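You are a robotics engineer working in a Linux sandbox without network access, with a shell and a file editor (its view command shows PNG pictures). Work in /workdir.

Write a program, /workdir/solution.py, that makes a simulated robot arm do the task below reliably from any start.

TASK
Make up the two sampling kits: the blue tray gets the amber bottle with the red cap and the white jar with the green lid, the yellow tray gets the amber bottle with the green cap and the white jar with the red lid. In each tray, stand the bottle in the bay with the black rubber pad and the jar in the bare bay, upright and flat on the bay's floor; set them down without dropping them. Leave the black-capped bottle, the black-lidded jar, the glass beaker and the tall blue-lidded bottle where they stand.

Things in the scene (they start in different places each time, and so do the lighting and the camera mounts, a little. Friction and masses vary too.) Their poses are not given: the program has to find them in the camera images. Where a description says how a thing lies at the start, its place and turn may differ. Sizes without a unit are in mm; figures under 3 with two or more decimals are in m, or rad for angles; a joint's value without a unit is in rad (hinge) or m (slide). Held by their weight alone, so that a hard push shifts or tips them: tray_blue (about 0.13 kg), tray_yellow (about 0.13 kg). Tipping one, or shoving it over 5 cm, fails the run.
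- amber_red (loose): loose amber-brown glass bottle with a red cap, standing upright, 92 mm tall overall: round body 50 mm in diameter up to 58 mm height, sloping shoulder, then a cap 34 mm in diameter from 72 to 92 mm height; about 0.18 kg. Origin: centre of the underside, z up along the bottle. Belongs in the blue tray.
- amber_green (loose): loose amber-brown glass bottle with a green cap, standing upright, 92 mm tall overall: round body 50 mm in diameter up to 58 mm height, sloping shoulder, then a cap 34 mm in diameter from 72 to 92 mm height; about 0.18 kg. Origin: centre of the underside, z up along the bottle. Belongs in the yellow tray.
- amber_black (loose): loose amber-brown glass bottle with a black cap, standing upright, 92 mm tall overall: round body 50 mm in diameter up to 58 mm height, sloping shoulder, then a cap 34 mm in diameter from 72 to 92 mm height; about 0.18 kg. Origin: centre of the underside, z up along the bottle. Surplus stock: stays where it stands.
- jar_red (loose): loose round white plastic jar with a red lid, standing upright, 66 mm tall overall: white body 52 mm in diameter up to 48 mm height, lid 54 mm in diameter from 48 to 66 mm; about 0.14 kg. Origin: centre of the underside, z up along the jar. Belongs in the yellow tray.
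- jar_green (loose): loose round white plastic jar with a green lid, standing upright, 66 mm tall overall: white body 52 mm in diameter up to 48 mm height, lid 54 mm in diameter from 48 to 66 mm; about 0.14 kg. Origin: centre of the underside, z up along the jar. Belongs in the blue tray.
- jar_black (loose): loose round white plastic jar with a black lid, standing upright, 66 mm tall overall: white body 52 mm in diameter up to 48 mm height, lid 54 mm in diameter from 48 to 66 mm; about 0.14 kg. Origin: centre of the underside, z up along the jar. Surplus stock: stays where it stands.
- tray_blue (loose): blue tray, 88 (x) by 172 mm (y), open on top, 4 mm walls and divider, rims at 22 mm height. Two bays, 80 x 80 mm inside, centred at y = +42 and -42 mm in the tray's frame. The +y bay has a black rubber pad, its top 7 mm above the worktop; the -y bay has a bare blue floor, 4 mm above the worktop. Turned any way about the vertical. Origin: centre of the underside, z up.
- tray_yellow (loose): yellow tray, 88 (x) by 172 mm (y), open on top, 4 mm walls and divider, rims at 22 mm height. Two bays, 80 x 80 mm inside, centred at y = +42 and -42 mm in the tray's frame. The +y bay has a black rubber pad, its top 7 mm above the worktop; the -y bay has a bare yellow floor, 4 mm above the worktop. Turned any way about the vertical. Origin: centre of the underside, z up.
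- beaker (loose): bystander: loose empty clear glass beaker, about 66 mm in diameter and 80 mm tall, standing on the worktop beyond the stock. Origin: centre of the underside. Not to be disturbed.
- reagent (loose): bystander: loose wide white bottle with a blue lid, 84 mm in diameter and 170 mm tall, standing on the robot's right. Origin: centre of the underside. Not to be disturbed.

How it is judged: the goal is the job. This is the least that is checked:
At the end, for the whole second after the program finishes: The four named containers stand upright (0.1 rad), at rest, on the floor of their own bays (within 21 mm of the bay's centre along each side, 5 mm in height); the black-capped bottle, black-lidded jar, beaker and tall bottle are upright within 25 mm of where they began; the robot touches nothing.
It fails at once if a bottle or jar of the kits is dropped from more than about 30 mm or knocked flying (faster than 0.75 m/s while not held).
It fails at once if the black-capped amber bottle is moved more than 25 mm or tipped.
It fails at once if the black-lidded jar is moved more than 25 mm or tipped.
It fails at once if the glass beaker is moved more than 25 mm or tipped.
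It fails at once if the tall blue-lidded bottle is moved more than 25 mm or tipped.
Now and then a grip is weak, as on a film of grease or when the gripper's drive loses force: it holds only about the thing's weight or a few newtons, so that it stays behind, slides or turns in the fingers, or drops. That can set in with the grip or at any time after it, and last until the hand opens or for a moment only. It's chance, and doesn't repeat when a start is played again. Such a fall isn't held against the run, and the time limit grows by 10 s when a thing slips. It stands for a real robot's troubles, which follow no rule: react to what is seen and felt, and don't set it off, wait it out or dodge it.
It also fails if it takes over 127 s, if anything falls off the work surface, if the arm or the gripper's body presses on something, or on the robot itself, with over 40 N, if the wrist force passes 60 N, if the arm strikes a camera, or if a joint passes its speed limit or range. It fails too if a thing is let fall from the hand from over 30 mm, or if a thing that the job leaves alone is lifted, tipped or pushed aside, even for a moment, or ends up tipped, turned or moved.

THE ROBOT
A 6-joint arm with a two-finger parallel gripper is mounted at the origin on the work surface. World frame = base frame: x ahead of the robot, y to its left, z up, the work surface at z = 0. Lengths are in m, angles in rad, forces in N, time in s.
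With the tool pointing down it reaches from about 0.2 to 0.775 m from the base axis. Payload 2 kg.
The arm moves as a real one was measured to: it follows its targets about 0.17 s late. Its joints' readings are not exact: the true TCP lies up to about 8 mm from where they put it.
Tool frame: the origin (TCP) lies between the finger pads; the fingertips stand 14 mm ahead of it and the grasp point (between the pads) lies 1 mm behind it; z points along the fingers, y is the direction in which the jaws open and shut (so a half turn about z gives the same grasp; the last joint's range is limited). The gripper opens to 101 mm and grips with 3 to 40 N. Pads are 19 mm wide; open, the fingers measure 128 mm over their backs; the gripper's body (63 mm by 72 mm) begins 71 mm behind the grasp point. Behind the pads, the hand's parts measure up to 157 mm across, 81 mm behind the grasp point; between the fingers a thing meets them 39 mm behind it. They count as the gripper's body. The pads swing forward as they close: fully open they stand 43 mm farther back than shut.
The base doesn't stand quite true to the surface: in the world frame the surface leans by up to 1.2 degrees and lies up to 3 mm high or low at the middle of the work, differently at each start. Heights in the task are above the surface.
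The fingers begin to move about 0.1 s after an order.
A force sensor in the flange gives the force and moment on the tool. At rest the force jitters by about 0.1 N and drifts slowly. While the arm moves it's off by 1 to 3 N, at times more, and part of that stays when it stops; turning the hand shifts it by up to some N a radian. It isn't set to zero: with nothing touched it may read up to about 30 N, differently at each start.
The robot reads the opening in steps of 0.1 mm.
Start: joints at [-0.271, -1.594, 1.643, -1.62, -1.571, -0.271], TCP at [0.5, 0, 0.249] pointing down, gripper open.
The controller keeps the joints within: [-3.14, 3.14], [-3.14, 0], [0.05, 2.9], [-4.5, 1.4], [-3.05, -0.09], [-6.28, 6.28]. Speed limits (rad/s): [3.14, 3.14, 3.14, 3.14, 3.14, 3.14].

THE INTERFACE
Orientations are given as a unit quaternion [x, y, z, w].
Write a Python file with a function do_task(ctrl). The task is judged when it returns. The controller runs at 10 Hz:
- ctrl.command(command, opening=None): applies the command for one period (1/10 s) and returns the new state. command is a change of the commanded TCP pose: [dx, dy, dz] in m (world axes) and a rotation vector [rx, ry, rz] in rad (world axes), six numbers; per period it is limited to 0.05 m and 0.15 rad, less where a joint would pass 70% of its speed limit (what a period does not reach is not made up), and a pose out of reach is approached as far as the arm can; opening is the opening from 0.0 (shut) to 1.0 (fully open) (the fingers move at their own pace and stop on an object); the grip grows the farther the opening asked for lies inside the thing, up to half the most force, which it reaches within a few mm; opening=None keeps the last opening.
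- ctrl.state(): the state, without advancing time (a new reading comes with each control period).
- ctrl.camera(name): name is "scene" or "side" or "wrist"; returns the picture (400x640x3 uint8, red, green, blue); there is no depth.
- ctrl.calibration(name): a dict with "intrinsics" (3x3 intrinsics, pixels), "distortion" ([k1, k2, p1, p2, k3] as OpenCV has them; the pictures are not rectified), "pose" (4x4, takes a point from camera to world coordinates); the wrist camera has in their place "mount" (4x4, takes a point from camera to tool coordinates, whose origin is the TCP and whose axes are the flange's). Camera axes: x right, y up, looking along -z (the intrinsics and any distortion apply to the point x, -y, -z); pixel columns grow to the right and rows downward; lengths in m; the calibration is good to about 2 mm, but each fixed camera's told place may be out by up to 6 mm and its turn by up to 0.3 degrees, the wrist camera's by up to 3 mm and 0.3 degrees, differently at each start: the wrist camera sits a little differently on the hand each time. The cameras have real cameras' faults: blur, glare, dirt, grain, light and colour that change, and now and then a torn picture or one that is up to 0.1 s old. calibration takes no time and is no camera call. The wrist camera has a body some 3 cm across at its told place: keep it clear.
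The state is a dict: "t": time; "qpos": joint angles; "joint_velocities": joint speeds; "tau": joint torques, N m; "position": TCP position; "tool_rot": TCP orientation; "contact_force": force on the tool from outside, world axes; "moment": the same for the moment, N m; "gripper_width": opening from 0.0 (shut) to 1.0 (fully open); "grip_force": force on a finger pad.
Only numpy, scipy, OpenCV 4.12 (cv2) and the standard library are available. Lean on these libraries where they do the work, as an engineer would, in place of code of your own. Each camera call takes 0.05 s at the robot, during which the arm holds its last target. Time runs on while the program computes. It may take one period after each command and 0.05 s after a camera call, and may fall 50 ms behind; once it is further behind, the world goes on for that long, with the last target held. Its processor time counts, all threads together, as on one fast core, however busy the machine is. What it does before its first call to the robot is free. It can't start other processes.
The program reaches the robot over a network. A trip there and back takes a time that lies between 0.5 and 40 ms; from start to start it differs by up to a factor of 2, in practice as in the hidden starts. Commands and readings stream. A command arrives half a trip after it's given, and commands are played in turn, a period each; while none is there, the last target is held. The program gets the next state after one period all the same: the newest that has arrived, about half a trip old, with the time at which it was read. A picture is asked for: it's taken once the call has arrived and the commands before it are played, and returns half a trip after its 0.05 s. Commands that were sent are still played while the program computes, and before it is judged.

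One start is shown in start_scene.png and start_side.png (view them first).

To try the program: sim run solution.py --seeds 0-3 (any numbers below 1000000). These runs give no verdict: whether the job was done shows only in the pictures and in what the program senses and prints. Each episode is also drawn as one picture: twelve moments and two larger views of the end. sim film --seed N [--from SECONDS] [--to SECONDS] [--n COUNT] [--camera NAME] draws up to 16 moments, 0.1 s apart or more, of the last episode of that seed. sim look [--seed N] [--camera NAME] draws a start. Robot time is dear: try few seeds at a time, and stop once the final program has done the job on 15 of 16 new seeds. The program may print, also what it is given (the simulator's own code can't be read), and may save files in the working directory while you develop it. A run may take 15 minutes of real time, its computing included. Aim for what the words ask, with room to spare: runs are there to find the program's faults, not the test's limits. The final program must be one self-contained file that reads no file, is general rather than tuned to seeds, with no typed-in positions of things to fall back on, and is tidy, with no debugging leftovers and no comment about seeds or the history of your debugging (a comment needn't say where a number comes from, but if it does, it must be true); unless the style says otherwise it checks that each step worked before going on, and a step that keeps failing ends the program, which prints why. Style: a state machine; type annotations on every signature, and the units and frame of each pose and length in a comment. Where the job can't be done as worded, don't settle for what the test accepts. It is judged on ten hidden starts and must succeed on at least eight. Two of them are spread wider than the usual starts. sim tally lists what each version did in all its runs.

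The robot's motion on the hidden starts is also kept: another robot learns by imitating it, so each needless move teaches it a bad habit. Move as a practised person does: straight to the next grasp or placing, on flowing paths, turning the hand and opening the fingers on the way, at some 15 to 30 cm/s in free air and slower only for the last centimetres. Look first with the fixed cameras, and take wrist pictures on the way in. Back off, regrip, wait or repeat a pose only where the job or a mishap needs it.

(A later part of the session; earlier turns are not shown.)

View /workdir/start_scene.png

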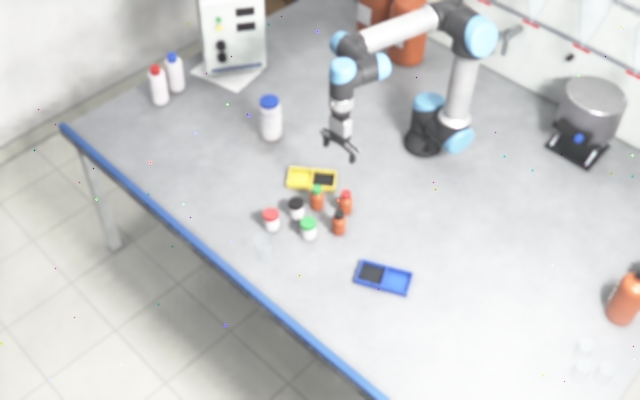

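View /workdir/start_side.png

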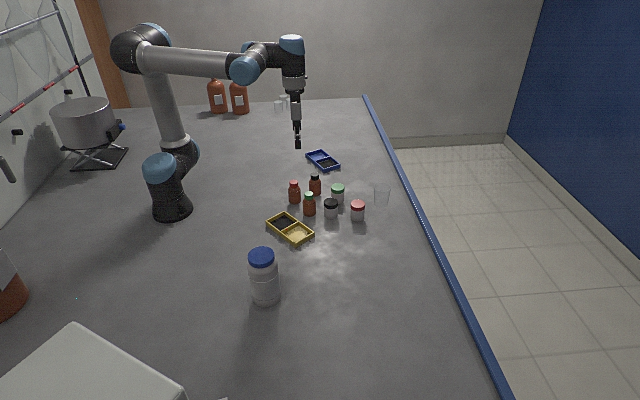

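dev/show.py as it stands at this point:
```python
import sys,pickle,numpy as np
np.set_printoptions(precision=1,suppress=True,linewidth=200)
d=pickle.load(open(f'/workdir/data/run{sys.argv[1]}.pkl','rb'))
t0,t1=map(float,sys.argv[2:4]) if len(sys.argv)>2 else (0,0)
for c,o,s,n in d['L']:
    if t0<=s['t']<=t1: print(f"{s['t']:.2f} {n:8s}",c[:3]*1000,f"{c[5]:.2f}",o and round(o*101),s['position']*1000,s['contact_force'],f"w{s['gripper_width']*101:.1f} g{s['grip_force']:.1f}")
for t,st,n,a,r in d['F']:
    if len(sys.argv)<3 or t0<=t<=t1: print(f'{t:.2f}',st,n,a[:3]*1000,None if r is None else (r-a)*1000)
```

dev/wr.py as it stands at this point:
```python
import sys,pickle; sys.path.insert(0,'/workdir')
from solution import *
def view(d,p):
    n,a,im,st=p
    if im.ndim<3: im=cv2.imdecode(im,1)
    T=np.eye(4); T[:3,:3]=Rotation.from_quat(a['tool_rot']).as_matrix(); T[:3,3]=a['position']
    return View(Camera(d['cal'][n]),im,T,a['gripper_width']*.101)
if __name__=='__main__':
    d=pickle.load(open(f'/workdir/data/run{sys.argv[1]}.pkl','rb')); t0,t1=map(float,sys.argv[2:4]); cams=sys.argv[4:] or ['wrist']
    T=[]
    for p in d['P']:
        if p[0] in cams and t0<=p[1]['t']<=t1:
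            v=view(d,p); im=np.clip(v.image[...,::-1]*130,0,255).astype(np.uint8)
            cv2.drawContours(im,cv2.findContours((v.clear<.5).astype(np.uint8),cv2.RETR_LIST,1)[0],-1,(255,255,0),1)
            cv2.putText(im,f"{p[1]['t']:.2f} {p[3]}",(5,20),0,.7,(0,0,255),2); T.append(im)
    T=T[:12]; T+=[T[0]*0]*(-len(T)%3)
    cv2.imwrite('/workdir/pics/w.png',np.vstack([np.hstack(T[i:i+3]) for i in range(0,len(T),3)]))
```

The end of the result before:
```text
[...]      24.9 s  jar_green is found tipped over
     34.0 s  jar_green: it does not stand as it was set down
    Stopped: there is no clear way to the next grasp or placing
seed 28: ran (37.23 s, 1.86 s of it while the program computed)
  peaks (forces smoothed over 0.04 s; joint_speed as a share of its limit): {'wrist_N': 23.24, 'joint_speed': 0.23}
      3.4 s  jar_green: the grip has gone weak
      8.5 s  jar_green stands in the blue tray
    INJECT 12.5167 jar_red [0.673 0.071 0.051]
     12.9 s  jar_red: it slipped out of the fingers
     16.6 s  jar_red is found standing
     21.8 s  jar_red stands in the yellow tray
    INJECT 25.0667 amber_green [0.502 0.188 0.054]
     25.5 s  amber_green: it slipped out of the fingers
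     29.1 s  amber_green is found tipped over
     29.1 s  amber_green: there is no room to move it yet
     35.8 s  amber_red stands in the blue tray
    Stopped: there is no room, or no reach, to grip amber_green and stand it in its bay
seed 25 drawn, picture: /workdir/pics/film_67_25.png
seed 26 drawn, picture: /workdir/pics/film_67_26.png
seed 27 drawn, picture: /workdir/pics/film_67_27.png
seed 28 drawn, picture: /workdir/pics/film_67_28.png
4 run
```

```bash
cd /workdir; python3 dev/show.py 24 11 17.6 | cut -c1-130; python3 dev/show.py 25 58.4 60.3; python3 dev/wr.py 24 10 19.5; cp pics/w.png pics/w2.png; python3 dev/wr.py 25 35 52
```

View /workdir/pics/w2.png

View /workdir/pics/w.png

View /workdir/pics/film_67_26.png

```text
11.02 carry    [ 0.   0.  17.1] 0.00 34 [641.  -91.6  89.8] [-2.9 -2.7  4. ] w33.3 g18.6
11.12 carry    [-0.2  0.4 20.7] 0.00 34 [641.1 -91.6 101.7] [-4.3 -3.8  4.8] w33.9 g3.3
11.22 put_aside [  0.4  -0.4 -25. ] 0.00 34 [641.7 -91.6 116.3] [-3.2 -3.2  7.8] w33.9 g3.3
11.32 put_aside [  0.    0.  -10.7] 0.00 34 [641.8 -91.7 113.5] [-3.4 -3.9  5. ] w33.9 g3.2
11.42 put_aside [ 0.   0.  -4.3] 0.00 34 [641.4 -91.6 103.4] [-3.2 -3.3  3.7] w33.9 g3.2
11.52 put_aside [ 0.   0.  -1.7] 0.00 34 [641.3 -91.6  96. ] [-2.7 -3.9  5.2] w33.9 g3.2
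11.62 set_down [ 0.  0. -2.] 0.00 34 [641.3 -91.6  91.9] [-3.5 -3.2  5. ] w33.9 g3.2
11.72 set_down [ 0.  0. -2.] 0.00 34 [641.3 -91.6  89.3] [-2.7 -3.2  4.7] w33.9 g3.2
11.82 set_down [ 0.  0. -2.] 0.00 34 [641.3 -91.6  87. ] [-2.4 -4.2  4.6] w33.9 g3.2
11.92 set_down [ 0.  0. -2.] 0.00 34 [641.3 -91.6  85. ] [-2.2 -3.7  5.5] w33.9 g3.2
12.02 set_down [ 0.  0. -2.] 0.00 34 [641.6 -91.8  83.5] [-3.7 -3.7 12.3] w33.9 g3.3
12.12 release  [0.  0.  4.8] 0.00 58 [641.7 -91.8  82.1] [-2.5 -3.7 11.9] w33.9 g3.4
12.22 release  [0. 0. 0.] 0.00 58 [641.4 -91.7  82.7] [-3.2 -3.8  6.9] w45.3 g0.0
12.32 release  [0. 0. 0.] 0.00 58 [641.5 -91.7  83.9] [-2.6 -3.8  6.7] w57.4 g0.0
12.47 reach    [-0.5  1.2 -0.5] 0.00 58 [641.4 -91.5  84.4] [-3.2 -3.8  6.2] w58.0 g0.0
12.62 grip     [0. 0. 0.] 0.00 24 [641.1 -90.8  84.1] [-3.3 -3.7  6.6] w58.0 g0.0
12.72 grip     [0. 0. 0.] 0.00 24 [641.  -90.6  84.1] [-2.6 -3.7  6.3] w46.6 g0.0
12.82 grip     [0. 0. 0.] 0.00 24 [641.  -90.6  84.1] [-2.8 -5.9  7.1] w33.9 g1.1
12.93 grip     [0. 0. 0.] 0.00 24 [641.1 -90.5  84.2] [-2.9 -3.8  8.3] w33.3 g18.0
13.03 carry    [0.  0.  9.5] 0.00 24 [640.9 -90.5  84.6] [-2.7 -3.7  3.4] w33.3 g18.5
13.12 carry    [ 0.   0.  17.1] 0.00 24 [640.7 -90.4  89.6] [-4.1 -3.7  3.5] w33.3 g18.5
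13.22 carry    [-0.2  0.4 20.6] 0.00 24 [640.8 -90.4 101.5] [-2.2 -4.1  3.8] w33.3 g18.5
13.32 carry    [-3.5  5.5 19.3] -0.00 24 [640.7 -90.  118.5] [-3.  -4.8  3.6] w33.3 g18.5
13.43 carry    [-8.  12.7 13.8] 0.00 24 [638.7 -86.7 137. ] [-1.3 -4.5  4.9] w33.3 g18.5
13.53 carry    [-10.3  16.4   6.9] -0.00 24 [633.5 -78.1 153. ] [-1.6 -4.4  4.5] w33.3 g18.5
13.62 carry    [-10.9  17.3   2.5] -0.00 24 [625.2 -64.9 164. ] [-3.  -4.   4.9] w33.3 g18.5
13.72 carry    [-11.   17.5   0.3] 0.00 24 [615.3 -49.  170.2] [-2.9 -3.4  4.8] w33.3 g18.5
13.82 carry    [-11.   17.5   0. ] -0.00 24 [604.7 -32.1 172.7] [-2.2 -5.2  6.8] w33.3 g18.5
13.93 carry    [-11.   17.5   0. ] 0.00 24 [593.8 -14.7 173.6] [-3.7 -2.9  5.5] w33.3 g18.5
14.03 carry    [-11.   17.5   0. ] 0.00 24 [582.8   2.7 173.9] [-3.8 -5.4  5.6] w33.3 g18.5
14.12 carry    [-11.   17.5   0. ] -0.00 24 [571.9  20.2 174. ] [-3.3 -3.7  5.6] w33.3 g18.5
14.22 carry    [-11.   17.5   0. ] -0.00 24 [560.9  37.7 174. ] [-2.  -2.2  3.8] w33.3 g18.5
14.32 carry    [-11.   17.5   0. ] 0.00 24 [549.9  55.1 174. ] [-1.7 -2.9  4.6] w33.3 g18.5
14.43 carry    [-11.   17.5   0. ] 0.00 24 [538.9  72.6 174. ] [-1.6 -3.4  5. ] w33.3 g18.5
14.53 carry    [-11.   17.5   0. ] -0.00 24 [527.9  90.1 174. ] [-3.  -3.7  4.1] w33.3 g18.5
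14.62 carry    [-11.   17.5   0. ] 0.00 24 [516.9 107.6 174. ] [-3.8 -3.2  5.1] w33.3 g18.5
14.72 carry    [-11.   17.5   0. ] 0.00 24 [506.  125.1 174. ] [-3.1 -2.7  4.8] w33.3 g18.5
14.82 carry    [-11.   17.5   0. ] 0.00 24 [495.  142.6 174. ] [-2.2 -3.2  5.7] w33.3 g18.5
14.93 carry    [-11.   17.5   0. ] 0.00 24 [484. 160. 174.] [-2.3 -3.6  4.6] w33.3 g18.5
15.03 carry    [-11.   17.5  -0.9] -0.00 24 [473.  177.5 173.9] [-2.4 -3.7  4.9] w33.3 g18.5
15.12 carry    [-10.8  17.2  -3.7] -0.00 24 [462.1 194.9 173.2] [-1.  -3.7  5.5] w33.3 g18.5
15.22 carry    [-9.3 14.8 -8.2] 0.00 24 [451.4 212.1 170.8] [-2.6 -3.9  5.5] w33.3 g18.5
15.38 carry    [-10.2   8.8 -18.8] -0.00 24 [438.2 232.3 162.8] [-2.5 -4.3  5.9] w33.3 g18.5
15.47 carry    [ -6.3   2.7 -19.4] 0.00 24 [430.5 241.1 151.2] [-2.4 -1.9  5.8] w33.3 g18.5
15.62 carry    [ -5.    1.  -17.3] 0.00 24 [420.6 248.  129.4] [-2.5 -3.9  4.5] w33.3 g18.5
15.72 carry    [ -2.7   0.5 -12.4] -0.00 24 [416.2 249.9 115.7] [-2.3 -4.6  4.6] w33.3 g18.5
15.82 carry    [ 0.   0.  -7.2] 0.00 24 [412.5 250.9 102.4] [-2.7 -3.2  5.5] w33.3 g18.5
15.93 carry    [ 0.   0.  -5.6] 0.00 33 [410.8 251.2  92.5] [ -6.6 -15.7  42.8] w33.3 g22.8
16.02 set_down [ 0.  0. 12.] 0.00 33 [411.8 251.3  88.3] [-1.5 -6.7 17.7] w33.7 g7.2
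16.18 set_down [0. 0. 0.] 0.00 24 [410.  251.4  89.9] [-3.1 -4.1  4.8] w33.7 g6.1
16.27 carry    [0.  0.  7.4] 0.00 24 [409.8 251.4  92. ] [-2.9 -3.9  3.5] w33.3 g20.0
16.38 carry    [ 0.  0. 15.] 0.00 24 [409.7 251.4  96.7] [-3.1 -3.1  3.4] w33.3 g20.0
16.53 carry    [ 0.3  0.  15.7] -0.00 24 [410.  251.4 111. ] [-3.  -3.9  4.3] w33.3 g20.0
16.63 carry    [  0.4   0.1 -14.9] -0.00 24 [410.4 251.6 120.4] [-3.4 -3.3  5.9] w33.3 g20.0
16.73 carry    [  0.2   0.  -12.4] 0.00 24 [410.7 251.6 119. ] [-3.7 -3.4  6.4] w33.3 g20.0
16.88 carry    [-0.1  1.  -9. ] -0.00 24 [410.6 251.6 107.2] [-2.  -3.9  4.7] w33.3 g20.0
16.98 carry    [ 0.   0.  -8.2] -0.00 24 [410.7 252.1  99.6] [-3.4 -5.   4.3] w33.3 g20.0
17.08 carry    [ 0.   0.  -6.5] -0.00 24 [410.7 252.4  91.7] [-2.9 -3.6  4.2] w33.3 g20.0
17.18 carry    [ 0.  0. -5.] 0.00 33 [412.1 252.5  86. ] [ -9.9 -10.4  50.4] w33.3 g23.7
17.28 set_down [ 0.   0.  11.5] 0.00 33 [412.9 253.   82.5] [-13.1 -10.   64.7] w33.9 g30.0
17.43 release  [ 0.   0.  -2.6] 0.00 58 [410.9 252.6  83.7] [-3.  -4.2  4.3] w33.7 g8.3
17.53 release  [0. 0. 0.] 0.00 58 [410.8 252.6  83.9] [-3.  -3.2  6.2] w45.2 g0.0
12.32 release amber_green [641.5 -91.8  -0.1] [-0.5  1.3  0.9  0.   0.   0. ]
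12.32 release amber_green [641.  -90.5   0.8] [  1.9   1.    0.1 -19.7 -10.8  -0.3]
12.47 reach amber_green [641.  -90.5   0.8] [0.4 0.2 0.4 0.  0.  0. ]
15.22 carry amber_green [451.6 212.2  87.8] [21.3  2.2 27.8  0.   0.   0. ]
15.22 carry yellow [452. 216.   0.] [ 2.9  2.4  3.3 -9.9]
15.47 carry amber_green [452.1 243.4  96. ] [ 1.1 -0.7  1.8  0.   0.   0. ]
15.47 carry yellow [454.9 218.4   3.3] [ 0.8  0.3  2.  -2.5]
16.02 set_down amber_green [432.3 252.8  37.2] [1.6 0.  2.4 0.  0.  0. ]
16.38 carry amber_green [430.1 252.8  45.6] [1.7 0.3 2.9 0.  0.  0. ]
16.38 carry yellow [455.8 218.7   5.3] [-0.4  0.9  0.7 -1.6]
16.73 carry amber_green [431.2 253.3  68. ] [ 1.8 -0.1  2.9  0.   0.   0. ]
16.73 carry yellow [455.4 219.7   6. ] [ 0.   0.1  0.6 -0.9]
17.28 set_down amber_green [432.8 254.1  35.2] [-21.5  -0.  -24.6   0.    0.    0. ]
58.49 carry    [ 4.3 20.3  0.6] -0.00 24 [527.4 245.9 145.2] [  1.1 -11.7  -1.4] w33.3 g18.8
58.59 carry    [ 4.3 20.3  0.6] -0.00 24 [531.7 266.3 145.9] [  1.2 -11.4  -2.3] w33.3 g18.8
58.69 carry    [ 4.3 20.3  0.2] 0.00 24 [536.1 286.6 146.5] [  0.7 -11.6  -1.3] w33.3 g18.8
58.79 carry    [ 4.  19.  -1.3] -0.00 24 [540.4 306.8 146.8] [  0.8 -11.5  -0.9] w33.3 g18.8
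58.94 carry    [ 5.1 15.4 -2.4] -0.00 24 [545.7 332.3 145.8] [  1.2 -10.7  -1.8] w33.3 g18.8
59.04 carry    [ 2.5 11.6 -6. ] -0.00 24 [549.4 345.8 144.2] [  1.3 -11.5  -1.6] w33.3 g18.8
59.24 carry    [ -1.7   2.  -15.2] 0.00 24 [553.7 364.1 137.4] [  0.9 -11.7   0.2] w33.3 g18.8
59.34 carry    [ -2.9  -3.5 -15.2] -0.00 24 [553.4 367.  128.8] [  2.7 -10.6   0.1] w33.3 g18.8
59.44 carry    [ -3.   -4.  -13.4] 0.00 24 [551.6 366.5 116. ] [  1.5 -11.3  -0.6] w33.3 g18.8
59.54 carry    [ -3.   -4.  -11.8] 0.00 33 [548.9 363.8 102.5] [  1.8 -12.7  -1. ] w33.3 g18.8
59.64 carry    [-0.8 -1.1 -5.7] 0.00 33 [546.1 360.4  90.2] [  2.  -12.2  -2.1] w33.7 g7.5
59.74 carry    [ 0.   0.  -2.7] 0.00 33 [545.1 358.6  82.7] [ 1.7 -9.6 12.7] w33.7 g7.1
59.84 set_down [0.  0.  9.6] 0.00 33 [544.5 357.6  78.6] [ 2.9 -9.3 14.5] w33.7 g8.6
60.00 set_down [0. 0. 0.] 0.00 24 [543.2 356.7  80.8] [  1.3 -11.   -1.1] w33.7 g5.6
60.10 carry    [0.  0.  6.9] 0.00 24 [543.1 356.6  82.5] [  0.9 -11.8  -1.7] w33.3 g20.1
60.25 carry    [ 0.  0. 14.] 0.00 24 [543.  356.6  88.3] [  1.5 -11.1  -2.3] w33.3 g20.1
58.79 carry amber_green [540.2 307.   62.8] [-0.8  0.3  1.9  0.   0.   0. ]
58.79 carry yellow [595.4 366.4   2. ] [ 0.4 -0.6  1.6 -4.4]
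59.04 carry amber_green [547.8 345.5  60.9] [12.1 16.2 26.5  0.   0.   0. ]
59.04 carry yellow [595.8 365.8   3.6] [-0.6 -0.5 -0.3  9.2]
59.84 set_down amber_green [555.8 374.6  25.9] None
60.10 carry amber_green [553.6 372.6  25.7] [-7.3 -9.4 -8.4  0.   0.   0. ]
60.10 carry yellow [595.2 365.3   3.3] [-0.  -0.2 -0.8 -1.9]
```

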